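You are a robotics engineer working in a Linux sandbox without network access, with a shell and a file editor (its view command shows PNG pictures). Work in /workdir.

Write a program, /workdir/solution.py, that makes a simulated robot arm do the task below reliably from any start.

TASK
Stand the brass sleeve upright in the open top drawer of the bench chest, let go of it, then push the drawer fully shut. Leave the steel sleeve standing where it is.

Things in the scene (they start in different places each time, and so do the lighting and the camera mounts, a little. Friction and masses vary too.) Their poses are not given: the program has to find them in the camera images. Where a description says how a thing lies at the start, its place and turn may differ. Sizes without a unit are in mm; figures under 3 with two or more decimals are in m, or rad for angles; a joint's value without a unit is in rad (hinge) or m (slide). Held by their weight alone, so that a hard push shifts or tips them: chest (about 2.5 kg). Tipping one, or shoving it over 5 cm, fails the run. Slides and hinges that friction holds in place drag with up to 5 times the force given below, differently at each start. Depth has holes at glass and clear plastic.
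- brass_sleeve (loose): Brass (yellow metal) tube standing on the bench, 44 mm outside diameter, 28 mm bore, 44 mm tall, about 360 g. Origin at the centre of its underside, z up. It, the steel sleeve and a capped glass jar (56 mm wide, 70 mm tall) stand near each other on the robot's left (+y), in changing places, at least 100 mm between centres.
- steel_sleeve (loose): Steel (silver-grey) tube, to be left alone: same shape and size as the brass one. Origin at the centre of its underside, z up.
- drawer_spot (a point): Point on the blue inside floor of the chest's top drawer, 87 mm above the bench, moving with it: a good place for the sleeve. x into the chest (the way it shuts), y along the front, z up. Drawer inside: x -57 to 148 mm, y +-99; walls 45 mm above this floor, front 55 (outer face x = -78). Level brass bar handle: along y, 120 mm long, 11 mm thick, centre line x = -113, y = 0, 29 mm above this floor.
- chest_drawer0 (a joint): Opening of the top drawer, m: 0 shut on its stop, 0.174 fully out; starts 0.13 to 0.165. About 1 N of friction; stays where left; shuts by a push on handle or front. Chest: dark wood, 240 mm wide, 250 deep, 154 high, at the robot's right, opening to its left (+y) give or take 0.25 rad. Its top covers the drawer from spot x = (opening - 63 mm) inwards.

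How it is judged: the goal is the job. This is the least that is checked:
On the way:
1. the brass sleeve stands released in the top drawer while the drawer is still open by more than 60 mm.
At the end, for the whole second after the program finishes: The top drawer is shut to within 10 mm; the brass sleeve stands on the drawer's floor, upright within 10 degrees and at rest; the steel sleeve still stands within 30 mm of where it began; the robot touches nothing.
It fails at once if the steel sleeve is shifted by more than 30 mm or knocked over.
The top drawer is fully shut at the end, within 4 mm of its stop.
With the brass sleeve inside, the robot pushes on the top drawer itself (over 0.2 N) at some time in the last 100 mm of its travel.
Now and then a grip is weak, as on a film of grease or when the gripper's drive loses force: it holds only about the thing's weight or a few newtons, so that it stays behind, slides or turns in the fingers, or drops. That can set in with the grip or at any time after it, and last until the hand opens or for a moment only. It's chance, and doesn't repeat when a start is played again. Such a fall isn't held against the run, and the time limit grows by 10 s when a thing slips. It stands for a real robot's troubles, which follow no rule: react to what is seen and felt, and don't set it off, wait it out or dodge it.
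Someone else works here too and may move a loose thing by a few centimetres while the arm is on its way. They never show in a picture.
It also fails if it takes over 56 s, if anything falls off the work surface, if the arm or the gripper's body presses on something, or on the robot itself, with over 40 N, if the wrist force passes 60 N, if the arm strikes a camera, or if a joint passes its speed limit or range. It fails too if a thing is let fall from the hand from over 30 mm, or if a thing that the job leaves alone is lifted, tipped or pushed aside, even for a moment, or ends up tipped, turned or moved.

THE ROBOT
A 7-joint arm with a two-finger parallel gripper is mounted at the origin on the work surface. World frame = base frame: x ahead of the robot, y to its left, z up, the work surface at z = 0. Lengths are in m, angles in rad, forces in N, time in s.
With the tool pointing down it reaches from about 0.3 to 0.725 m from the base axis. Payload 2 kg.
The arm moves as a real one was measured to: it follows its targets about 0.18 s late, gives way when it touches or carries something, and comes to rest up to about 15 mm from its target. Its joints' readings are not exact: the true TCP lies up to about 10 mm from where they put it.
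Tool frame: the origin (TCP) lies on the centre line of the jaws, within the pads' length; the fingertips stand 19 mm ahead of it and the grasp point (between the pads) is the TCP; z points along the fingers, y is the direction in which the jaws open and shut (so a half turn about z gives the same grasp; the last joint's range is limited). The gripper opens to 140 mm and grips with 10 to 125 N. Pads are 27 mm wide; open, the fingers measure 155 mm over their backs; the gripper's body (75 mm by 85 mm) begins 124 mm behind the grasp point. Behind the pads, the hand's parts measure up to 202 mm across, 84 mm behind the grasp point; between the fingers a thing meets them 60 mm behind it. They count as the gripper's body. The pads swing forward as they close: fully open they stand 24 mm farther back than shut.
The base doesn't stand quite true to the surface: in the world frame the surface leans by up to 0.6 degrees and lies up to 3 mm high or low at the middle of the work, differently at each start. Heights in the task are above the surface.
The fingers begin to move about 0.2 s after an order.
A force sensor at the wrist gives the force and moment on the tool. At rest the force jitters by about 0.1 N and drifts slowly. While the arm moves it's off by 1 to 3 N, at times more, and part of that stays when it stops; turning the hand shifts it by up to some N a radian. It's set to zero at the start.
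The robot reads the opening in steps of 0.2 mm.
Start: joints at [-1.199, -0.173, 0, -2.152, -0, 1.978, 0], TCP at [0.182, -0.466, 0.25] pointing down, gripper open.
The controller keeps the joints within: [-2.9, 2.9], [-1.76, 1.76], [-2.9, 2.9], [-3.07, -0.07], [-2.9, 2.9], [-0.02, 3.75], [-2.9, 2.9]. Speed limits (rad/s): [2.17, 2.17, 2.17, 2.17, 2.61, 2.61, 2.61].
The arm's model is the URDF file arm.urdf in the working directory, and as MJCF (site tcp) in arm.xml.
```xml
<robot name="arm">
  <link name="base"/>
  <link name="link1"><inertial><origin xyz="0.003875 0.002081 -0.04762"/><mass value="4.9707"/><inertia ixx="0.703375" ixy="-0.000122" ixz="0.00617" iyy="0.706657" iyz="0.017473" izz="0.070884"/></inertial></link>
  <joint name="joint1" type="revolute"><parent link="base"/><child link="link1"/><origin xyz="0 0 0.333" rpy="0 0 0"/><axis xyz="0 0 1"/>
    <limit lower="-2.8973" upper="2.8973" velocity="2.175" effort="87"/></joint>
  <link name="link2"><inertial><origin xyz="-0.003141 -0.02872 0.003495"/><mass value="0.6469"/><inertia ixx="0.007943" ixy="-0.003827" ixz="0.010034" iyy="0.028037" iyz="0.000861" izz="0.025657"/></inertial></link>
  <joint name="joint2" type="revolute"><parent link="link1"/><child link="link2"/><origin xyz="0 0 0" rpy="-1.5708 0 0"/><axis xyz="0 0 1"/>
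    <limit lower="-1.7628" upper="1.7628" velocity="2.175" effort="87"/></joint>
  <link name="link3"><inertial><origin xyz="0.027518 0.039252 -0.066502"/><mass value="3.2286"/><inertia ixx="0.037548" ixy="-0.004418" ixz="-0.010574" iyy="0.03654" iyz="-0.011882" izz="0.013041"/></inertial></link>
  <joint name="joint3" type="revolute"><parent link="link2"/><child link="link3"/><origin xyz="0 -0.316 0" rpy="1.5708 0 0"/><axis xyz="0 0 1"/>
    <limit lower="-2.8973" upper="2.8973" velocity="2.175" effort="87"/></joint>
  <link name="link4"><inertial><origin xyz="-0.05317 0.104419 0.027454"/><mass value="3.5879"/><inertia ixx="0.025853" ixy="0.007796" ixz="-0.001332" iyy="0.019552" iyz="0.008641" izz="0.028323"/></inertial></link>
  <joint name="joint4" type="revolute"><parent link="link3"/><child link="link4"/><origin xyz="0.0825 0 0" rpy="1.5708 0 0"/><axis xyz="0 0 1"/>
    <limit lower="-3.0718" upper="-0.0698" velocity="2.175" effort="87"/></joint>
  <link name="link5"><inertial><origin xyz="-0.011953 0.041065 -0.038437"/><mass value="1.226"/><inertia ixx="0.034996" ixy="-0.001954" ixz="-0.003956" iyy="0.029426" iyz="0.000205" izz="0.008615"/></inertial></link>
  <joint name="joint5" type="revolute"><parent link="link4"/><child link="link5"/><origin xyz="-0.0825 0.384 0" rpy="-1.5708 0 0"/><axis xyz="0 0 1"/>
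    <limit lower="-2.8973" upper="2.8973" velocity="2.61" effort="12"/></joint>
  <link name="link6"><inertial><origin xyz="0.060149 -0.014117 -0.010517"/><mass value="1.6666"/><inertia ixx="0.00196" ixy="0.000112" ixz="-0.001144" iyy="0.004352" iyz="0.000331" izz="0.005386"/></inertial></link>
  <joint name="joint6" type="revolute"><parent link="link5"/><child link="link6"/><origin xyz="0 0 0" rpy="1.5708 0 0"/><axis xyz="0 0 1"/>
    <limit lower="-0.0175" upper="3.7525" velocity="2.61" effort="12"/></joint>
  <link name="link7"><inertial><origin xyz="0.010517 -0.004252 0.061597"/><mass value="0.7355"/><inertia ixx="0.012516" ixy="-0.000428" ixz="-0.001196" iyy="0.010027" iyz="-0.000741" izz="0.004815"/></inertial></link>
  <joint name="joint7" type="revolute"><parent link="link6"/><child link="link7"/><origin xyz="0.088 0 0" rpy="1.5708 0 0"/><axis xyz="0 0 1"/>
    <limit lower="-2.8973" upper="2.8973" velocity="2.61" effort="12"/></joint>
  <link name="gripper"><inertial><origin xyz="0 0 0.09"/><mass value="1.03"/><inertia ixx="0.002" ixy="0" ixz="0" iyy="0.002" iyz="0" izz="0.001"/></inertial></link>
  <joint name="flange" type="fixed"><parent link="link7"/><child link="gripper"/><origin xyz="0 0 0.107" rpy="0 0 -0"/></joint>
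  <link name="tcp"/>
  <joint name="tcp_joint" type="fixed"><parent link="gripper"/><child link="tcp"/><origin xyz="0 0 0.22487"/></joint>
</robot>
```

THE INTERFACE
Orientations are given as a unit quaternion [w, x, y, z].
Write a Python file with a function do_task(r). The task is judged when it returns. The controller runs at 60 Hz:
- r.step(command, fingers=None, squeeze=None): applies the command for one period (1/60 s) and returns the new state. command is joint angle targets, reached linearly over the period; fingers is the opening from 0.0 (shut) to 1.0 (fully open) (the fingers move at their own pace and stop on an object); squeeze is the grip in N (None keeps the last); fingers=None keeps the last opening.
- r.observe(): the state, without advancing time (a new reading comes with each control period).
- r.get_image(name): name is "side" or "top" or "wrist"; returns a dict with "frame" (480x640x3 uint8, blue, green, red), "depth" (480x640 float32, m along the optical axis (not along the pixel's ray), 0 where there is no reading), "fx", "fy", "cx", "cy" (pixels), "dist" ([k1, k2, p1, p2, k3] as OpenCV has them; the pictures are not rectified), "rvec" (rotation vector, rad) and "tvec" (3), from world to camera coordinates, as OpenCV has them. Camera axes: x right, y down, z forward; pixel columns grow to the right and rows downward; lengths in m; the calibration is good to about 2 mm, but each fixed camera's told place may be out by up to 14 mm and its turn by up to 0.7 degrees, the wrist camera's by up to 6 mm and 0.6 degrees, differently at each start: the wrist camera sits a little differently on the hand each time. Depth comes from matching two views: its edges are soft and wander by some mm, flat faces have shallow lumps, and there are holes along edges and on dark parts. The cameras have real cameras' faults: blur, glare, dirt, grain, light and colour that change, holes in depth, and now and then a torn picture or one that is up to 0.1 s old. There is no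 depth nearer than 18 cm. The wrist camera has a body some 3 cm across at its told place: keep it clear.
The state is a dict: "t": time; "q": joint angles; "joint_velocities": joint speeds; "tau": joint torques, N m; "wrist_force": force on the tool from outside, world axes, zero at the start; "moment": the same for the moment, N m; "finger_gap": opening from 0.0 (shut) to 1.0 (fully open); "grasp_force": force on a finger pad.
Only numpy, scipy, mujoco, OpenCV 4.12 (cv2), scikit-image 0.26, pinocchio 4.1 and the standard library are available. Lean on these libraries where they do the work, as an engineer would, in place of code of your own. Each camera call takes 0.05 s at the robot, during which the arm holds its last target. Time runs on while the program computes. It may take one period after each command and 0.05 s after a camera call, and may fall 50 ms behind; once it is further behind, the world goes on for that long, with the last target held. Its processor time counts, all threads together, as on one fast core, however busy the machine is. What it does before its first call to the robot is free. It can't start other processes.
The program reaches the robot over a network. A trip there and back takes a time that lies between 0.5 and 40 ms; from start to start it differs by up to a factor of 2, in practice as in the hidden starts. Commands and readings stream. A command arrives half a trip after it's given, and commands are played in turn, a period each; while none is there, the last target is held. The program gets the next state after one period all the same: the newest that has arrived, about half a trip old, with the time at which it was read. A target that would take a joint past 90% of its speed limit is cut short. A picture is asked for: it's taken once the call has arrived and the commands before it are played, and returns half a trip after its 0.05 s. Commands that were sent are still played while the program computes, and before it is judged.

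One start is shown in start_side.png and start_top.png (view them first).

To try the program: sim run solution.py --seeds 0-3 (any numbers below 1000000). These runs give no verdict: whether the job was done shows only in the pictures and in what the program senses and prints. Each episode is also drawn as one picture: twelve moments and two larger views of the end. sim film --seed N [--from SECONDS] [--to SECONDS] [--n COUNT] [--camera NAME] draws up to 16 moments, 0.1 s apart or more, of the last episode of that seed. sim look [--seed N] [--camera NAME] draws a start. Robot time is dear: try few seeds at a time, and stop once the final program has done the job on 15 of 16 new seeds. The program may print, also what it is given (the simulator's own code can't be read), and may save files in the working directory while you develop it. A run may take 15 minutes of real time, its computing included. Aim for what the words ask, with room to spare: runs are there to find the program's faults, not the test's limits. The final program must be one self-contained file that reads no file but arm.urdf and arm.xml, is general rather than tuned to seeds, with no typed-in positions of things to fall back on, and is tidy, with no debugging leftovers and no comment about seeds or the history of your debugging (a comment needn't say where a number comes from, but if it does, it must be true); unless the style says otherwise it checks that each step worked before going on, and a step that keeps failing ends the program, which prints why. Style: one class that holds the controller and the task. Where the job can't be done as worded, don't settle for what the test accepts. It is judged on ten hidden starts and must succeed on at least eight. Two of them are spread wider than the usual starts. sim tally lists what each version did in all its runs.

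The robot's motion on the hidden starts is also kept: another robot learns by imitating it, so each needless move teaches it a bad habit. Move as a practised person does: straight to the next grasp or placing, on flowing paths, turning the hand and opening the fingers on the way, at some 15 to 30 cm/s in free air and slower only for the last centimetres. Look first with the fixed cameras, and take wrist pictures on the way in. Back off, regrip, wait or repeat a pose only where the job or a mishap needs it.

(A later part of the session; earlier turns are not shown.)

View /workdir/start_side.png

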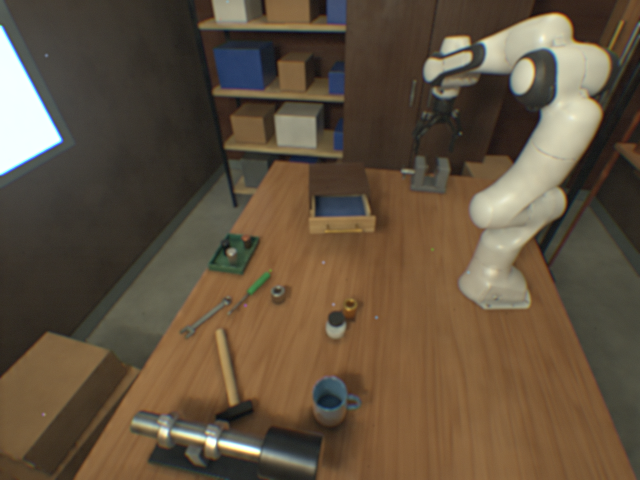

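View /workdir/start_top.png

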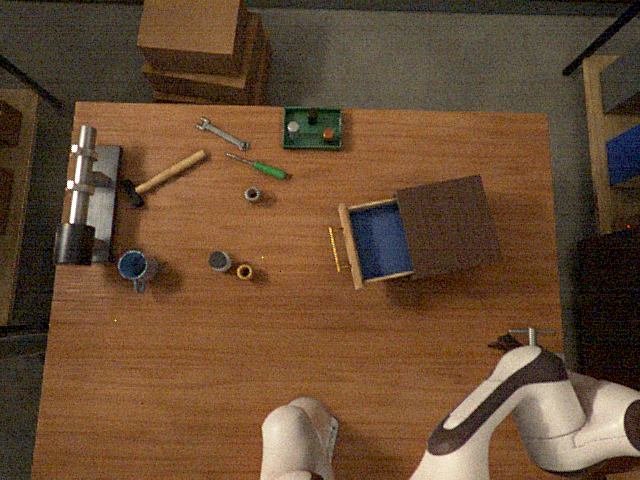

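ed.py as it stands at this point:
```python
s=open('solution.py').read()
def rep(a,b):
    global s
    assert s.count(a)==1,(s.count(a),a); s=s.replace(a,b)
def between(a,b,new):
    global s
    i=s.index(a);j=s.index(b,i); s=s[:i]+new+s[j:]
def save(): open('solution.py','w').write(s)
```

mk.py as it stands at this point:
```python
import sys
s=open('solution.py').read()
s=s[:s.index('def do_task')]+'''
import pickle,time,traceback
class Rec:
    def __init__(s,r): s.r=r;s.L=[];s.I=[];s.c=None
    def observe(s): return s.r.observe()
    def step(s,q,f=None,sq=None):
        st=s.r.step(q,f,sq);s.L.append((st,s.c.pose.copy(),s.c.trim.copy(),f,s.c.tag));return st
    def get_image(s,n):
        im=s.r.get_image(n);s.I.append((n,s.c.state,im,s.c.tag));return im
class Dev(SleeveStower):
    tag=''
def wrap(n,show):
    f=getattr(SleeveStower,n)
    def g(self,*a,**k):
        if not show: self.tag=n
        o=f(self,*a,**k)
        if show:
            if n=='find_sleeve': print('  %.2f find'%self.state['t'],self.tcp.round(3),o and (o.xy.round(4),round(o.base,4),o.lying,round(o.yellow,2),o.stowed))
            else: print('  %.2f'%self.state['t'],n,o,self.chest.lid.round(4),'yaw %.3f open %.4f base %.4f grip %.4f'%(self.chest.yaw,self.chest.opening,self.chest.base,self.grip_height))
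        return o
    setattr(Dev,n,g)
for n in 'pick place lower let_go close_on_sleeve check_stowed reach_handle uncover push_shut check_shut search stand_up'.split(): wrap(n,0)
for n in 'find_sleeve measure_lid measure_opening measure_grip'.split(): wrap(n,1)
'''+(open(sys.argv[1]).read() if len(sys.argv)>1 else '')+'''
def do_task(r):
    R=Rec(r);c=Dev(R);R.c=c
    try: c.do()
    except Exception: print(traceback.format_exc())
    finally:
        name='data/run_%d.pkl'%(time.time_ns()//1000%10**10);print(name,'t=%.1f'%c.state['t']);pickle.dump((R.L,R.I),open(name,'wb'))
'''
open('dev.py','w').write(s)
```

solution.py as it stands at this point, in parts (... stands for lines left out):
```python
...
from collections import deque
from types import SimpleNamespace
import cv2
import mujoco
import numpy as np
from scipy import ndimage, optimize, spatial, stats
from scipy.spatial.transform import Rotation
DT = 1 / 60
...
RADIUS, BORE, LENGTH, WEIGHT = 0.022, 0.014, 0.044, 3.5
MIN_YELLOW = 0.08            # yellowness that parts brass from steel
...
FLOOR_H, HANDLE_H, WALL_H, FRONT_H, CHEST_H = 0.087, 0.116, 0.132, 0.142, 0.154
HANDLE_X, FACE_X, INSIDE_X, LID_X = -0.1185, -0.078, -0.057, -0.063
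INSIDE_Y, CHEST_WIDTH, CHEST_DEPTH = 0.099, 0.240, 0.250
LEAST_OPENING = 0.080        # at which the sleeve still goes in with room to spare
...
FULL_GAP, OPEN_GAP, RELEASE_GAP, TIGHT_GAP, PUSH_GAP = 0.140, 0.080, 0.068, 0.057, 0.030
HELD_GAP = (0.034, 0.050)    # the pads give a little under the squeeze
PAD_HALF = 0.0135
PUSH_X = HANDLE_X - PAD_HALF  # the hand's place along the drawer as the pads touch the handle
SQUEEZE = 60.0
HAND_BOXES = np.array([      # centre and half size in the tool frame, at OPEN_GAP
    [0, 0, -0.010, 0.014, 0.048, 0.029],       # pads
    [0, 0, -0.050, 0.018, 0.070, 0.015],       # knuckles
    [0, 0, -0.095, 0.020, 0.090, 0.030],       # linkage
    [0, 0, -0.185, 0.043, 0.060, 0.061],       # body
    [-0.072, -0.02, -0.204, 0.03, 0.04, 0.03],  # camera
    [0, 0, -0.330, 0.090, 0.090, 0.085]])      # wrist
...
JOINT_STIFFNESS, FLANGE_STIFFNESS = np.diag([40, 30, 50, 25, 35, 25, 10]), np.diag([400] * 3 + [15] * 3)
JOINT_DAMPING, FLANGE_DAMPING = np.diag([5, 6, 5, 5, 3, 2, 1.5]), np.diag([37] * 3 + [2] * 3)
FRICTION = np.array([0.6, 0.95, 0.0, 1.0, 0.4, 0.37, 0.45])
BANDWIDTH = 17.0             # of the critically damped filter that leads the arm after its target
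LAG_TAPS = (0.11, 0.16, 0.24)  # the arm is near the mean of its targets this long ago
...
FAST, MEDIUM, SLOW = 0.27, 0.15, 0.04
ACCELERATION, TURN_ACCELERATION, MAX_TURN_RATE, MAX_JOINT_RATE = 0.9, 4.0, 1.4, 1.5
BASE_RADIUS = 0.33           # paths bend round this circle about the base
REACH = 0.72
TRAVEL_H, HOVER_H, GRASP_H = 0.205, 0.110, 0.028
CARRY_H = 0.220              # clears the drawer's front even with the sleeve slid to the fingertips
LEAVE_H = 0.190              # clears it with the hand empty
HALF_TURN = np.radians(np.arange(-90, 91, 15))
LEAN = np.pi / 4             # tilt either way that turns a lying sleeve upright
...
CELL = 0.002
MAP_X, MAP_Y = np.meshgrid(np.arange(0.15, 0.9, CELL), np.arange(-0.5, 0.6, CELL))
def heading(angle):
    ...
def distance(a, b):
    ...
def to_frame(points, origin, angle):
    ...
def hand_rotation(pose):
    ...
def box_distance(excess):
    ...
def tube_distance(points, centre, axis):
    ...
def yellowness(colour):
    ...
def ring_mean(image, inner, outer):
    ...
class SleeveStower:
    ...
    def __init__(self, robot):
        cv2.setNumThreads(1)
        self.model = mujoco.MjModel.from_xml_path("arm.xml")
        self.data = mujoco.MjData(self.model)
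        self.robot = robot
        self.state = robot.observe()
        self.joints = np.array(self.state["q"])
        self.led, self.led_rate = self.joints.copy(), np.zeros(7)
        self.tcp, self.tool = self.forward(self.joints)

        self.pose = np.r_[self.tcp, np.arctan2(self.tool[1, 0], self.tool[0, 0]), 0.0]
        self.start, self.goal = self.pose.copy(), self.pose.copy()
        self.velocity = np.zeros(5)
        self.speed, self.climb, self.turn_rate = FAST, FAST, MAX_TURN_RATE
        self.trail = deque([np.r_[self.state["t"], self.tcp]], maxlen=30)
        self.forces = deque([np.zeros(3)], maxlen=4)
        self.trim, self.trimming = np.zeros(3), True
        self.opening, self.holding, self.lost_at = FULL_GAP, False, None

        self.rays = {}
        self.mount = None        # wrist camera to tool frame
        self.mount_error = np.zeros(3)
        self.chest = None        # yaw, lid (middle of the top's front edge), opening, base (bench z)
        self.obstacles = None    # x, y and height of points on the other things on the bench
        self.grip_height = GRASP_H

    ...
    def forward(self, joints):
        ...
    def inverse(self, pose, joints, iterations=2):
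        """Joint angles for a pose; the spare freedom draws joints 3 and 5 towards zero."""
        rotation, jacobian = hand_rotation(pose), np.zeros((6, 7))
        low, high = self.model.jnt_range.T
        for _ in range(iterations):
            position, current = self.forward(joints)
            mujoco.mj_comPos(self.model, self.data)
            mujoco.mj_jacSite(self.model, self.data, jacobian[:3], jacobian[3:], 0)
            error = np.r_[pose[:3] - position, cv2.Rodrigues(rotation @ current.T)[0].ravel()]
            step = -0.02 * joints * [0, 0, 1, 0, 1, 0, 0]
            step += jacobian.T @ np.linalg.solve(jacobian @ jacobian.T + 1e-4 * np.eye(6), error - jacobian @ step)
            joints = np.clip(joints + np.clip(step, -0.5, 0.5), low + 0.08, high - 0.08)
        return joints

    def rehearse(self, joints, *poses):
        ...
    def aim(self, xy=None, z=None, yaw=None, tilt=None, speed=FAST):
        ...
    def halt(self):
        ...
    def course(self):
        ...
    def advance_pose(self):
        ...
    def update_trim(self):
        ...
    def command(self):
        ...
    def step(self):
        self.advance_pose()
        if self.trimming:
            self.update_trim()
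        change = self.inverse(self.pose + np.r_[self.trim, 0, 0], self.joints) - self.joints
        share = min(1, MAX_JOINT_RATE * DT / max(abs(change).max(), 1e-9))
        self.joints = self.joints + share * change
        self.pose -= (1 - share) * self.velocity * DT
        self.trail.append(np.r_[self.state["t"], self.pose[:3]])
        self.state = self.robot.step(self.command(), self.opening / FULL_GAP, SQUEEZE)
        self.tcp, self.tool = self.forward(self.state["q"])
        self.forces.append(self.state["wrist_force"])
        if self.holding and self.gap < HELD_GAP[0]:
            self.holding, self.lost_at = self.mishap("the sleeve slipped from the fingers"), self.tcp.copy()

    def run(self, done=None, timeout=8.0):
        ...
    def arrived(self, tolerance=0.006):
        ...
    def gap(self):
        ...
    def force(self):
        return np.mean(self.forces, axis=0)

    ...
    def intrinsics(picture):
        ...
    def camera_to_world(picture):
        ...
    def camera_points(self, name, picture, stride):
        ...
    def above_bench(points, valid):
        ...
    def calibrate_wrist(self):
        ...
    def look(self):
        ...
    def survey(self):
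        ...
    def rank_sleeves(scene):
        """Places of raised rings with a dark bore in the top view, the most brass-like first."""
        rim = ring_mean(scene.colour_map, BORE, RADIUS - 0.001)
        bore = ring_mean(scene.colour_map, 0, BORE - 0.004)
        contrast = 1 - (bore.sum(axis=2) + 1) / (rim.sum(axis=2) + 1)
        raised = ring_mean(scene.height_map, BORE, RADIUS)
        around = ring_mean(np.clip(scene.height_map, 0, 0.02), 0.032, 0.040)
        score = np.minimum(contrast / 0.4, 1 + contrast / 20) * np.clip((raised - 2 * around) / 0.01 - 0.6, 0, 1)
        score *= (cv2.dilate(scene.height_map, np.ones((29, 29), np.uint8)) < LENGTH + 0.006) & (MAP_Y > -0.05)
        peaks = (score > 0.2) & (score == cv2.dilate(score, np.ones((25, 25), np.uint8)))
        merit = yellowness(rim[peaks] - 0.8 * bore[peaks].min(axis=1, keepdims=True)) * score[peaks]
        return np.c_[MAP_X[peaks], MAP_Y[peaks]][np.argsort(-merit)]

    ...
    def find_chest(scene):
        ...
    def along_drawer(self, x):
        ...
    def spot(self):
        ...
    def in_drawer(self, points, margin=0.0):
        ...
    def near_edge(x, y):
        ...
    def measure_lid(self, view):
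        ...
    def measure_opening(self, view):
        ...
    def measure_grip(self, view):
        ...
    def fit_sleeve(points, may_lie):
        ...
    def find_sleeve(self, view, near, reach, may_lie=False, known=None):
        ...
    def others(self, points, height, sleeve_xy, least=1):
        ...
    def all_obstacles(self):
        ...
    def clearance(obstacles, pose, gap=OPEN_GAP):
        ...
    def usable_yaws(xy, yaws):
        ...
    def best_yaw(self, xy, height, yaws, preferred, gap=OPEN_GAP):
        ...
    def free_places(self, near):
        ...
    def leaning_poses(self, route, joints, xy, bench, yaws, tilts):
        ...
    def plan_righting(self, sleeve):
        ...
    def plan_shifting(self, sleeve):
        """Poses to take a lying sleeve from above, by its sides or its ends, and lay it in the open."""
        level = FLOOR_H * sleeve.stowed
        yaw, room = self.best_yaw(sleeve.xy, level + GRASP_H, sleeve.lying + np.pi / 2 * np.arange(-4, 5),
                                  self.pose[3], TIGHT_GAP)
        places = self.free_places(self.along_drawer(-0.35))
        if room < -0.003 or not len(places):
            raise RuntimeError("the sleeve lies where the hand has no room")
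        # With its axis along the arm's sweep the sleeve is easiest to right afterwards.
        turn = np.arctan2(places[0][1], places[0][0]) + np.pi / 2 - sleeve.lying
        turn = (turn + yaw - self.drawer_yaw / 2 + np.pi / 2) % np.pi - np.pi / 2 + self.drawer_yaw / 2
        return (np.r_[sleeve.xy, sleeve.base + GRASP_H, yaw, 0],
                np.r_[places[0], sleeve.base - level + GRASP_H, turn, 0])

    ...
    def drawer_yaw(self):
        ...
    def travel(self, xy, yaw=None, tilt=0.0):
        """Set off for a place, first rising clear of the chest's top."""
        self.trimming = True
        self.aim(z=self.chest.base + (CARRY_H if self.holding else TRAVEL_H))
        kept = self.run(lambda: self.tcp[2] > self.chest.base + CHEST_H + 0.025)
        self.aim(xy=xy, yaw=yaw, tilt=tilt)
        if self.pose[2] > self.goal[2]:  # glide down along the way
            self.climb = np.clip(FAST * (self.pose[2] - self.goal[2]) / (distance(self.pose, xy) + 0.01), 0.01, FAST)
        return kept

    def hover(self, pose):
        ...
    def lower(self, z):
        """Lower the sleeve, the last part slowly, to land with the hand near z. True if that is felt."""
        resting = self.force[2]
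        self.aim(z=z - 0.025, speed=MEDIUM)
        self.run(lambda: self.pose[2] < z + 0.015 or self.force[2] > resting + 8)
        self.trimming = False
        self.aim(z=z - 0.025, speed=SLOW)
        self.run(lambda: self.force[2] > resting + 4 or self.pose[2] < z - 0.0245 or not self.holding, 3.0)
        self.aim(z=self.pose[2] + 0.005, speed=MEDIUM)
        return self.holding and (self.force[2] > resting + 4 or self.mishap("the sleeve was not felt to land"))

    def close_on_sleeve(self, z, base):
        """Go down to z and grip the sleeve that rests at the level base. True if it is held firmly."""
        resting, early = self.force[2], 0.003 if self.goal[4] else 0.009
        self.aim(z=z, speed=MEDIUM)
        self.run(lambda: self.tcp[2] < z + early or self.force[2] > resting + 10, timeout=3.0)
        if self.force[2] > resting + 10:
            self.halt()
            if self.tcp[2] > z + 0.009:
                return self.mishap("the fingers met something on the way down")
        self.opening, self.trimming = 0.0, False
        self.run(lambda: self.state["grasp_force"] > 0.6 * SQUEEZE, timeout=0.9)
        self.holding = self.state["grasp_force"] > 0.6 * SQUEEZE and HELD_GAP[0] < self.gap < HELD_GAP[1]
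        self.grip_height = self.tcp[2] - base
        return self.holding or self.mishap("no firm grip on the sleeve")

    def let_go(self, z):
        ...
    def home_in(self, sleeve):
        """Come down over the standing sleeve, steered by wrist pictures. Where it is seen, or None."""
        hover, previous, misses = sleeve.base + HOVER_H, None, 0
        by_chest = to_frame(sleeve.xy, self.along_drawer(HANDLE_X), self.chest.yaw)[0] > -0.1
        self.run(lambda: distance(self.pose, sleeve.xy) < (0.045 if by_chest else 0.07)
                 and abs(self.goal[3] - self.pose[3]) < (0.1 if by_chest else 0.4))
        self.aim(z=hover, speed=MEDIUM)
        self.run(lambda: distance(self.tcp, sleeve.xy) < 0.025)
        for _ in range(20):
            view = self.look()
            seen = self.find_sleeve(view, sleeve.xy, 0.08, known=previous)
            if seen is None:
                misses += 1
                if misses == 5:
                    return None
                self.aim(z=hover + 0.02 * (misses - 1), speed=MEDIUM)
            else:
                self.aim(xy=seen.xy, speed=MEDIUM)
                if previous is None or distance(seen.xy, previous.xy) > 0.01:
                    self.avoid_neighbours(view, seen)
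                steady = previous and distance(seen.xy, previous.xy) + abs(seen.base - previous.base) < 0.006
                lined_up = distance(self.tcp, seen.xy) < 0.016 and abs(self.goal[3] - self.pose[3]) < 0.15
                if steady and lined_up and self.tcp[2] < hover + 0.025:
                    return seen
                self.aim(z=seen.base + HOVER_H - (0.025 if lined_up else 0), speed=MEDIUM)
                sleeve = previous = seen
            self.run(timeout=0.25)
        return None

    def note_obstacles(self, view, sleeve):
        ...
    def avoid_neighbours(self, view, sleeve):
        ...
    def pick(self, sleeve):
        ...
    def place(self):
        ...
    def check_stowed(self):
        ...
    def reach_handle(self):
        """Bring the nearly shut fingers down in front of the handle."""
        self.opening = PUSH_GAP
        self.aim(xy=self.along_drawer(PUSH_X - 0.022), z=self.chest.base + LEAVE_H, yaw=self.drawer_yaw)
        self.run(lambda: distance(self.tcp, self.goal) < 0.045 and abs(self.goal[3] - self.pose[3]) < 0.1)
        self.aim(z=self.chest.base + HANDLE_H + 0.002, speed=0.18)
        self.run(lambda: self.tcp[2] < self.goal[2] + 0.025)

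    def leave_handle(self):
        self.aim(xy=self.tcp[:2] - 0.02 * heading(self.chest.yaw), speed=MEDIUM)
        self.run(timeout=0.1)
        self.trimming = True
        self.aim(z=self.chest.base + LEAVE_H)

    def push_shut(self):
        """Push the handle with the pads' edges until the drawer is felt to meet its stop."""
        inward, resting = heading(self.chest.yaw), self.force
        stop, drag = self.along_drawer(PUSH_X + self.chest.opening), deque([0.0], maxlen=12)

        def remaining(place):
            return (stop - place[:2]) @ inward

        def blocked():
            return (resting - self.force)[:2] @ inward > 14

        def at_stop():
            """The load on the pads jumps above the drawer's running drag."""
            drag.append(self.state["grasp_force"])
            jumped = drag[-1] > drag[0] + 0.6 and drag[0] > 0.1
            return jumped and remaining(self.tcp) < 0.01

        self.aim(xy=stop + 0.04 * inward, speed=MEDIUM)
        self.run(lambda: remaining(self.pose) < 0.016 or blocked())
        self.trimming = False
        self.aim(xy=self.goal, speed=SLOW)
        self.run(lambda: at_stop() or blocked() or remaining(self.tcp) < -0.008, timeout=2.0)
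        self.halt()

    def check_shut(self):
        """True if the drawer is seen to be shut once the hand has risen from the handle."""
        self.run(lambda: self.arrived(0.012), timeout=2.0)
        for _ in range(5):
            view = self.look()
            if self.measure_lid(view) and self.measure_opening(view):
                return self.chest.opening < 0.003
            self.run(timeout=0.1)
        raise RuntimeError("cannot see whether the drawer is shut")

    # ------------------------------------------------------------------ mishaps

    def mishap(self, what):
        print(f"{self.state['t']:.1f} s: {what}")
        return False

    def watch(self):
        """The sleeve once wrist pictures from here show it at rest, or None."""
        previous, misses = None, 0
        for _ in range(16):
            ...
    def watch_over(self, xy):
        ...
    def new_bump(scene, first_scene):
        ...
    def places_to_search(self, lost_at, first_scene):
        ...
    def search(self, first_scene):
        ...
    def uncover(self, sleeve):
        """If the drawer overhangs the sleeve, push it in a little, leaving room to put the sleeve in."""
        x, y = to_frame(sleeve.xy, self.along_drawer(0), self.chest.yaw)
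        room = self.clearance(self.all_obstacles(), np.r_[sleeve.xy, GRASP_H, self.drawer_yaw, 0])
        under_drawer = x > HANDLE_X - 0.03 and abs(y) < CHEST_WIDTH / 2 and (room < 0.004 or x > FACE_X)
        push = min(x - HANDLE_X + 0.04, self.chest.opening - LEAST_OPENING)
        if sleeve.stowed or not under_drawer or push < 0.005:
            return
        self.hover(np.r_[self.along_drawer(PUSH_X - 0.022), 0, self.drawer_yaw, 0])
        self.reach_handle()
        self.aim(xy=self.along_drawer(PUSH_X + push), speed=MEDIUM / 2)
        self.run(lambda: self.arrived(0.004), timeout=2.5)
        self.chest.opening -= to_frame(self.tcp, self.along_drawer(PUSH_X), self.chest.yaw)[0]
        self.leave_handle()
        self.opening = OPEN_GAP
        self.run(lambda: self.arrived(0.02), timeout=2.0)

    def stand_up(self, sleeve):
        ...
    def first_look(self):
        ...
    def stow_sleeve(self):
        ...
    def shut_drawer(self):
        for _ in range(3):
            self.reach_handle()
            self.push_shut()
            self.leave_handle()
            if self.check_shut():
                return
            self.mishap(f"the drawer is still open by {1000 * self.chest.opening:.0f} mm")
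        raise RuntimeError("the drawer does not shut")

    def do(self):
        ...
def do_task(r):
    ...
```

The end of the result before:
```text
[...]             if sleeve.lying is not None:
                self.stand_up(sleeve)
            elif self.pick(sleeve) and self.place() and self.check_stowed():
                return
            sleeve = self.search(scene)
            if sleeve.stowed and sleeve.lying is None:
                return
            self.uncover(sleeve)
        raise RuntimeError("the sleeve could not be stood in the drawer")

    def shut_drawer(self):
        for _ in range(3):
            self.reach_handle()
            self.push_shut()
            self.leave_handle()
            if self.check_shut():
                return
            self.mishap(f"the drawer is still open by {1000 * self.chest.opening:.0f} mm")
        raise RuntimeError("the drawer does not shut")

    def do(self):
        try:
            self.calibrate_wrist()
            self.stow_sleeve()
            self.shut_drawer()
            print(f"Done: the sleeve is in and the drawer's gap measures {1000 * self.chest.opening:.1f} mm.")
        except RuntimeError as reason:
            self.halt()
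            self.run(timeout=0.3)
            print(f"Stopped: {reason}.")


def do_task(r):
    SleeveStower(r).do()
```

```bash
cd /workdir; python3 - <<'E'
import pickle,numpy as np,glob,mujoco
np.set_printoptions(precision=2,suppress=True,linewidth=220)
m=mujoco.MjModel.from_xml_path('arm.xml');dd=mujoco.MjData(m)
def fk(q):
    dd.qpos[:]=q;mujoco.mj_kinematics(m,dd);return dd.site_xpos[0].copy()
for f in ['data/run_3901933134.pkl']+sorted(glob.glob('data/run_45*')):
    L,I=pickle.load(open(f,'rb'));k=[i for i,l in enumerate(L) if l[4]=='push_shut' and l[0]['grasp_force']>.1];k=list(range(k[0],k[-1]+8))
    g=np.array([L[i][0]['grasp_force'] for i in k]);F=np.array([L[i][0]['wrist_force'] for i in k])-L[k[0]-3][0]['wrist_force'];y=np.array([fk(L[i][0]['q'])[1] for i in k])
    print(f,'drag',g[:-16:8],'\n  end',g[-16:],'\n  y',(y[-16:]-y[-1])*1e3,'\n  Fz',F[::8,2],'Fx',F[::16,0])
E
```

```text
data/run_3901933134.pkl drag [5.91 2.41 2.36 2.33 2.3  2.3  2.3  2.18 1.96 1.99 2.07] 
  end [2.09 2.09 2.09 2.1  2.1  2.1  2.1  2.1  3.13 3.57 2.45 2.25 2.48 2.36 1.17 0.81] 
  y [6.51 6.06 5.57 5.08 4.55 4.02 3.47 2.91 2.33 1.88 1.52 1.09 0.6  0.23 0.08 0.  ] 
  Fz [-0.88 -1.1  -2.27 -2.65 -4.   -4.   -3.48 -2.17 -2.83 -1.84 -2.73 -3.38 -2.23] Fx [-0.73 -0.34  0.59  1.04  0.57 -0.01  0.49]
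data/run_4511488169.pkl drag [4.03 2.11 1.99 1.96 1.92 1.91 1.92 1.54 1.65 1.69] 
  end [1.7  1.7  4.29 3.41 3.11 3.65 3.45 2.85 1.07 0.   0.   0.   0.   0.   0.   0.  ] 
  y [-0.7  -1.42 -2.05 -2.22 -2.34 -2.46 -2.47 -2.23 -1.94 -1.64 -1.4  -1.21 -0.96 -0.72 -0.41  0.  ] 
  Fz [2.04 1.88 1.84 2.05 0.8  1.4  1.43 1.9  3.18 2.27 3.14 0.61] Fx [ 0.4  -1.42 -1.27 -2.32 -1.33  0.06]
data/run_4511550267.pkl drag [4.76 1.36 1.26 1.24 1.21 1.2  1.2  1.13 0.85 0.95] 
  end [0.98 0.98 2.31 3.75 1.98 2.89 2.92 2.1  0.57 0.   0.   0.   0.   0.   0.   0.  ] 
  y [-1.86 -2.54 -3.23 -3.68 -3.82 -4.09 -4.23 -3.96 -3.64 -3.3  -2.83 -2.3  -1.77 -1.21 -0.62  0.  ] 
  Fz [ 1.69  1.31 -0.42  0.54  1.54  0.73 -0.62 -0.68 -1.04 -1.3   0.01 -0.73] Fx [1.18 2.52 2.87 2.65 2.3  3.25]
data/run_4511871686.pkl drag [3.83 1.9  1.82 1.77 1.72 1.71 1.71 1.35 1.45 1.49] 
  end [1.49 1.49 4.68 3.6  2.74 3.3  3.31 2.64 0.91 0.   0.   0.   0.   0.   0.   0.  ] 
  y [-1.23 -1.93 -2.52 -2.44 -2.42 -2.48 -2.5  -2.23 -1.99 -1.73 -1.52 -1.26 -1.03 -0.74 -0.39  0.  ] 
  Fz [ 1.14  1.47  1.29  0.27  0.92  0.1   1.71  2.64  1.86  1.48  1.2  -1.83] Fx [ 2.03  0.26  0.1   0.37 -0.58 -0.03]
data/run_4512367316.pkl drag [6.67 2.22 2.17 2.17 2.12 2.1  1.85 1.8  1.87] 
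  end [1.89 1.89 4.12 3.91 2.97 3.73 3.49 3.07 1.3  0.   0.   0.   0.   0.   0.   0.  ] 
  y [-0.68 -1.39 -2.08 -2.32 -2.53 -2.75 -2.84 -2.66 -2.37 -2.   -1.71 -1.41 -1.1  -0.8  -0.44  0.  ] 
  Fz [ 1.79 -0.29  0.51  0.84  0.77  1.77  0.1   1.21  1.28  1.16 -0.97] Fx [ 1.77  0.38 -2.   -0.07  0.22  0.56]
data/run_4531547278.pkl drag [5.9  2.45 2.59 2.56 2.5  2.47 2.34 2.13 2.24 2.27] 
  end [2.27 2.27 4.43 4.28 2.96 4.11 4.01 3.05 1.   0.   0.   0.   0.   0.   0.   0.  ] 
  y [-2.87 -3.57 -4.29 -4.62 -4.8  -5.06 -5.18 -4.88 -4.4  -3.9  -3.27 -2.57 -1.91 -1.27 -0.63  0.  ] 
  Fz [ 2.07  0.73  2.5   1.43  1.54  0.35  0.72  2.07  1.28  0.86  0.2  -0.23] Fx [ 0.83  2.09  2.23  2.55 -0.36  1.96]
data/run_4532468922.pkl drag [1.14 2.84 2.87 2.85 2.81 2.8  2.74 2.49 2.56 2.59] 
  end [2.6  2.61 5.3  3.79 4.   4.21 4.17 3.9  1.9  0.03 0.   0.   0.   0.   0.   0.  ] 
  y [-0.75 -1.45 -2.02 -2.16 -2.34 -2.49 -2.58 -2.42 -2.07 -1.74 -1.49 -1.31 -1.08 -0.79 -0.45  0.  ] 
  Fz [1.18 2.39 1.59 2.56 2.12 2.86 3.47 2.78 3.71 3.03 2.73 1.1 ] Fx [-0.59  0.07 -1.95 -2.83 -1.47 -2.44]
```

```bash
cd /workdir; python3 - <<'E'
from ed import *
between("    def push_shut(self):","    def check_shut",'''    def push(self, place, done):
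        """Push the handle towards a place until done() or blocked.

        The pads bear down on it a little, which helps the chest to hold on the bench.
        """
        inward, resting = heading(self.chest.yaw), self.resting_force
        end, lowest = self.state["t"] + 4.0, self.chest.base + HANDLE_H - 0.016
        self.goal[:2] = place
        while not done() and (resting - self.force)[:2] @ inward < 14 and self.state["t"] < end:
            if self.state["grasp_force"] > 0.1:
                self.trimming = False
                self.aim(z=lowest if self.force[2] < resting[2] + 3 else self.pose[2], speed=0.025)
            self.step()
        self.halt()

    def push_shut(self):
        """Push the drawer in, the last part slowly, until it is felt to meet its stop."""
        inward, drag = heading(self.chest.yaw), deque([0.0], maxlen=12)
        stop = self.along_drawer(PUSH_X + self.chest.opening)

        def at_stop():
            """Near the stop, the load on the pads jumps above the drawer's running drag."""
            self.speed = MEDIUM if (stop - self.pose[:2]) @ inward > 0.016 else SLOW
            drag.append(self.state["grasp_force"])
            jumped = drag[-1] > drag[0] + 0.6 and drag[0] > 0.1
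            return (stop - self.tcp[:2]) @ inward < (0.01 if jumped else -0.008)

        self.push(stop + 0.04 * inward, at_stop)

''')
between("    def push(self, place, done):","    def check_shut",'''    def push_drawer(self, opening):
        """Push the drawer in, the last part slowly, to an opening or until it is felt to meet its stop.

        The pads bear down a little on the handle, which helps the chest to hold on the bench.
        """
        inward, resting, drag = heading(self.chest.yaw), self.resting_force, deque([0.0], maxlen=12)
        target = self.along_drawer(PUSH_X + self.chest.opening - opening)
        lowest, overrun = self.chest.base + HANDLE_H - 0.016, 0 if opening else 0.008
        for _ in range(int(4 / DT)):
            remaining = (target - self.tcp[:2]) @ inward
            drag.append(self.state["grasp_force"])
            at_stop = remaining < 0.01 and 0.1 < drag[0] < drag[-1] - 0.6
            if at_stop or remaining < -overrun or (resting - self.force)[:2] @ inward > 14:
                break
            far = (target - self.pose[:2]) @ inward > 0.016
            self.aim(xy=target + 0.04 * inward, speed=MEDIUM if far else SLOW)
            if drag[-1] > 0.1:
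                self.trimming = False
                self.aim(z=lowest if self.force[2] < resting[2] + 3 else self.pose[2], speed=0.025)
            self.step()
        self.halt()
        self.chest.opening = max(opening + remaining, 0)

''')
rep("            self.push_shut()\n","            self.push_drawer(0)\n")
between("        self.aim(xy=self.along_drawer(PUSH_X + push)","        self.leave_handle()\n        self.opening = OPEN","        self.push_drawer(self.chest.opening - push)\n")
rep("self.forces = deque([np.zeros(3)], maxlen=4)","self.forces = deque([np.zeros(3)], maxlen=20)")
rep("""        return np.mean(self.forces, axis=0)
""",'''        return np.mean(list(self.forces)[-4:], axis=0)

    @property
    def resting_force(self):
        """The sensor's recent level, against which a touch is felt."""
        return np.median(self.forces, axis=0)
''')
rep("        resting = self.force[2]\n","        resting = self.resting_force[2]\n")
rep("resting, early = self.force[2], 0.003 if self.goal[4] else 0.009","resting = self.resting_force[2]\n        early = 0.003 if self.goal[4] else 0.009  # the fingers start late, so they are told on the way")
rep("""            self.holding, self.lost_at = self.mishap("the sleeve slipped from the fingers"), self.tcp.copy()
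""","""            self.holding, self.lost_at = False, self.tcp.copy()
            self.mishap("the sleeve slipped from the fingers")
""")
rep("""    def mishap(self, what):
""",'''    def mishap(self, what):
        """Report a step that failed, and give False as its result."""
''')
rep("""        score = np.minimum(contrast / 0.4, 1 + contrast / 20) * np.clip((raised - 2 * around) / 0.01 - 0.6, 0, 1)
        score *= (cv2.dilate(scene.height_map, np.ones((29, 29), np.uint8)) < LENGTH + 0.006) & (MAP_Y > -0.05)
""","""        dark_bore = np.minimum(contrast / 0.4, 1 + contrast / 20)  # levels off, yet peaks at the centre
        stands_out = np.clip((raised - 2 * around - 0.006) / 0.01, 0, 1)
        low = cv2.dilate(scene.height_map, np.ones((29, 29), np.uint8)) < LENGTH + 0.006
        score = dark_bore * stands_out * low * (MAP_Y > -0.15)
""")
rep("""                self.aim(z=hover + 0.02 * (misses - 1), speed=MEDIUM)
""","""                self.aim(z=hover + 0.015 * misses, speed=MEDIUM)
                if previous is None and misses > 1:  # it may be hidden behind the fingers
                    self.aim(xy=self.goal[:2] + 0.025 * heading(self.goal[3]), speed=MEDIUM)
""")
rep("seen = self.find_sleeve(view, sleeve.xy, 0.08, known=previous)","seen = self.find_sleeve(view, sleeve.xy, 0.09, known=previous)")
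rep("if misses == 5:","if misses == 6:")
rep("return self.chest.opening < 0.003","return self.chest.opening < 0.002")
rep("""        turn = np.arctan2(places[0][1], places[0][0]) + np.pi / 2 - sleeve.lying
        turn = (turn + yaw - self.drawer_yaw / 2 + np.pi / 2) % np.pi - np.pi / 2 + self.drawer_yaw / 2
        return (np.r_[sleeve.xy, sleeve.base + GRASP_H, yaw, 0],
                np.r_[places[0], sleeve.base - level + GRASP_H, turn, 0])""","""        sweep = np.arctan2(places[0][1], places[0][0]) + np.pi / 2
        by_ends = abs(np.sin(yaw - sleeve.lying)) > 0.5
        return (np.r_[sleeve.xy, sleeve.base + GRASP_H, yaw, 0],
                np.r_[places[0], sleeve.base - level + GRASP_H, sweep - by_ends * np.pi / 2, 0])""")
rep("""            self.climb = np.clip(FAST * (self.pose[2] - self.goal[2]) / (distance(self.pose, xy) + 0.01), 0.01, FAST)
""","""            slope = (self.pose[2] - self.goal[2]) / (distance(self.pose, xy) + 0.01)
            self.climb = FAST * np.clip(slope, 0.04, 1)
""")
rep("""            step += jacobian.T @ np.linalg.solve(jacobian @ jacobian.T + 1e-4 * np.eye(6), error - jacobian @ step)
""","""            damped = jacobian @ jacobian.T + 1e-4 * np.eye(6)
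            step += jacobian.T @ np.linalg.solve(damped, error - jacobian @ step)
""")
rep("""        self.led, self.led_rate = self.joints.copy(), np.zeros(7)
""","""        self.led, self.led_rate = self.joints.copy(), np.zeros(7)  # self.joints, smoothed
""")
rep("self.opening, self.holding, self.lost_at = FULL_GAP, False, None","self.fingers, self.holding, self.lost_at = FULL_GAP, False, None")
import ed,re
ed.s=re.sub(r"self\.opening\b","self.fingers",ed.s)
rep("""    def leave_handle(self):
""",'''    def leave_handle(self):
        """Draw back from the handle and start rising."""
''')
save()
E
sed -i "s/uncover push_shut/uncover push_drawer/" mk.py; python3 mk.py; sim run dev.py --seeds 6,8,20 | tee out.txt | grep -vE "measure_grip|find"
python3 - <<'E'
import pickle,numpy as np,re
np.set_printoptions(precision=2,suppress=True,linewidth=220)
for f in re.findall(r'data/run_\d+.pkl',open('out.txt').read()):
    L,I=pickle.load(open(f,'rb'));k=[i for i,l in enumerate(L) if l[4]=='push_drawer' and l[0]['grasp_force']>.1];k=list(range(k[0],k[-1]+8))
    g=np.array([L[i][0]['grasp_force'] for i in k]);F=np.array([L[i][0]['wrist_force'] for i in k])-np.median([l[0]['wrist_force'] for l in L[k[0]-25:k[0]-3]],0)
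    print(f,'drag',g[:-16:8],'\n  end',g[-16:],'\n  Fz',F[::8,2],'Fx',F[::16,0],'\n z',np.array([L[i][1][2]*1e3 for i in k[::8]]))
E
```

```text
seed 6: ran (14.6 s, 0.09 s of it while the program computed)
  peaks (forces smoothed over 0.04 s; joint_speed as a share of its limit): {'wrist_N': 7.82, 'joint_speed': 0.35}
  printed:
      7.47 measure_lid True [ 0.5729 -0.2304] yaw -1.630 open 0.1631 base 0.0101 grip 0.0294
      7.72 measure_lid True [ 0.5723 -0.2308] yaw -1.623 open 0.1631 base 0.0102 grip 0.0294
      13.23 measure_lid True [ 0.5717 -0.2322] yaw -1.631 open 0.0000 base 0.0104 grip 0.0294
      13.23 measure_opening True [ 0.5717 -0.2322] yaw -1.631 open -0.0007 base 0.0104 grip 0.0294
    Done: the sleeve is in and the drawer's gap measures -0.7 mm.
    data/run_4651489096.pkl t=13.2
seed 8: ran (14.33 s, 0.09 s of it while the program computed)
  peaks (forces smoothed over 0.04 s; joint_speed as a share of its limit): {'wrist_N': 9.05, 'joint_speed': 0.46}; upsets: ['brass_sleeve was moved 16 mm at 3.1 s']
  printed:
      6.99 measure_lid True [ 0.455  -0.2979] yaw -1.427 open 0.1602 base 0.0061 grip 0.0292
      7.24 measure_lid True [ 0.4547 -0.2985] yaw -1.426 open 0.1602 base 0.0062 grip 0.0294
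      12.97 measure_lid True [ 0.4562 -0.3013] yaw -1.440 open 0.0000 base 0.0064 grip 0.0295
      12.97 measure_opening True [ 0.4562 -0.3013] yaw -1.440 open -0.0009 base 0.0064 grip 0.0295
    Done: the sleeve is in and the drawer's gap measures -0.9 mm.
    data/run_4651147517.pkl t=13.0
seed 20: ran (14.69 s, 0.07 s of it while the program computed)
  peaks (forces smoothed over 0.04 s; joint_speed as a share of its limit): {'wrist_N': 9.42, 'joint_speed': 0.35}; upsets: ['brass_sleeve was moved 26 mm at 2.7 s']
  printed:
      7.60 measure_lid True [ 0.534  -0.3698] yaw -1.555 open 0.1455 base 0.0102 grip 0.0288
      7.86 measure_lid True [ 0.5333 -0.3713] yaw -1.554 open 0.1455 base 0.0105 grip 0.0288
      13.32 measure_lid True [ 0.533 -0.371] yaw -1.559 open 0.0000 base 0.0105 grip 0.0288
      13.32 measure_opening True [ 0.533 -0.371] yaw -1.559 open -0.0006 base 0.0105 grip 0.0288
    Done: the sleeve is in and the drawer's gap measures -0.6 mm.
    data/run_4648297688.pkl t=13.3
seed 6 drawn, picture: /workdir/pics/film_37_6.png
seed 8 drawn, picture: /workdir/pics/film_37_8.png
seed 20 drawn, picture: /workdir/pics/film_37_20.png
3 run
data/run_4651489096.pkl drag [4.01 2.26 2.32 2.3  2.22 2.24 2.23 2.18 1.91 1.99 2.02] 
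  end [2.03 2.03 4.3  4.54 2.99 3.98 3.81 2.83 0.56 0.   0.   0.   0.   0.   0.   0.  ] 
  Fz [5.28 5.22 4.74 5.05 2.47 5.43 4.66 5.7  5.07 4.84 5.19 5.9  1.42] Fx [-2.05 -2.88  0.6   0.66 -1.43 -0.08  0.46] 
 z [128.21 125.71 125.71 125.71 125.71 122.79 122.79 122.79 122.79 122.79 122.79 122.79 130.75]
data/run_4651147517.pkl drag [1.51 2.34 2.49 2.47 2.47 2.43 2.45 2.16 2.16 2.2  2.2  2.2 ] 
  end [2.19 2.29 5.39 3.71 2.29 3.13 3.6  2.63 0.62 0.   0.   0.   0.   0.   0.   0.  ] 
  Fz [2.02 3.52 4.49 3.68 5.8  6.34 5.29 5.16 4.8  5.32 5.14 4.97 7.69 1.74] Fx [ 0.31 -3.15 -2.52 -2.37 -1.73 -0.21 -1.76] 
 z [124.18 121.01 120.01 120.01 118.34 118.34 118.34 118.34 118.34 118.34 118.34 117.68 123.03 124.53]
data/run_4648297688.pkl drag [1.14 2.86 2.87 2.85 2.82 2.8  2.74 2.5  2.57 2.6 ] 
  end [2.61 2.61 4.61 5.3  3.81 4.43 4.34 3.55 1.38 0.   0.   0.   0.   0.   0.   0.  ] 
  Fz [2.49 5.55 4.08 4.77 4.65 5.38 5.65 5.01 5.95 5.21 4.92 2.62] Fx [-0.47 -0.12 -1.54 -2.12 -0.78 -1.74] 
 z [128.51 125.6  125.01 124.18 124.18 123.93 123.93 123.93 123.93 123.93 123.68 130.89]
```

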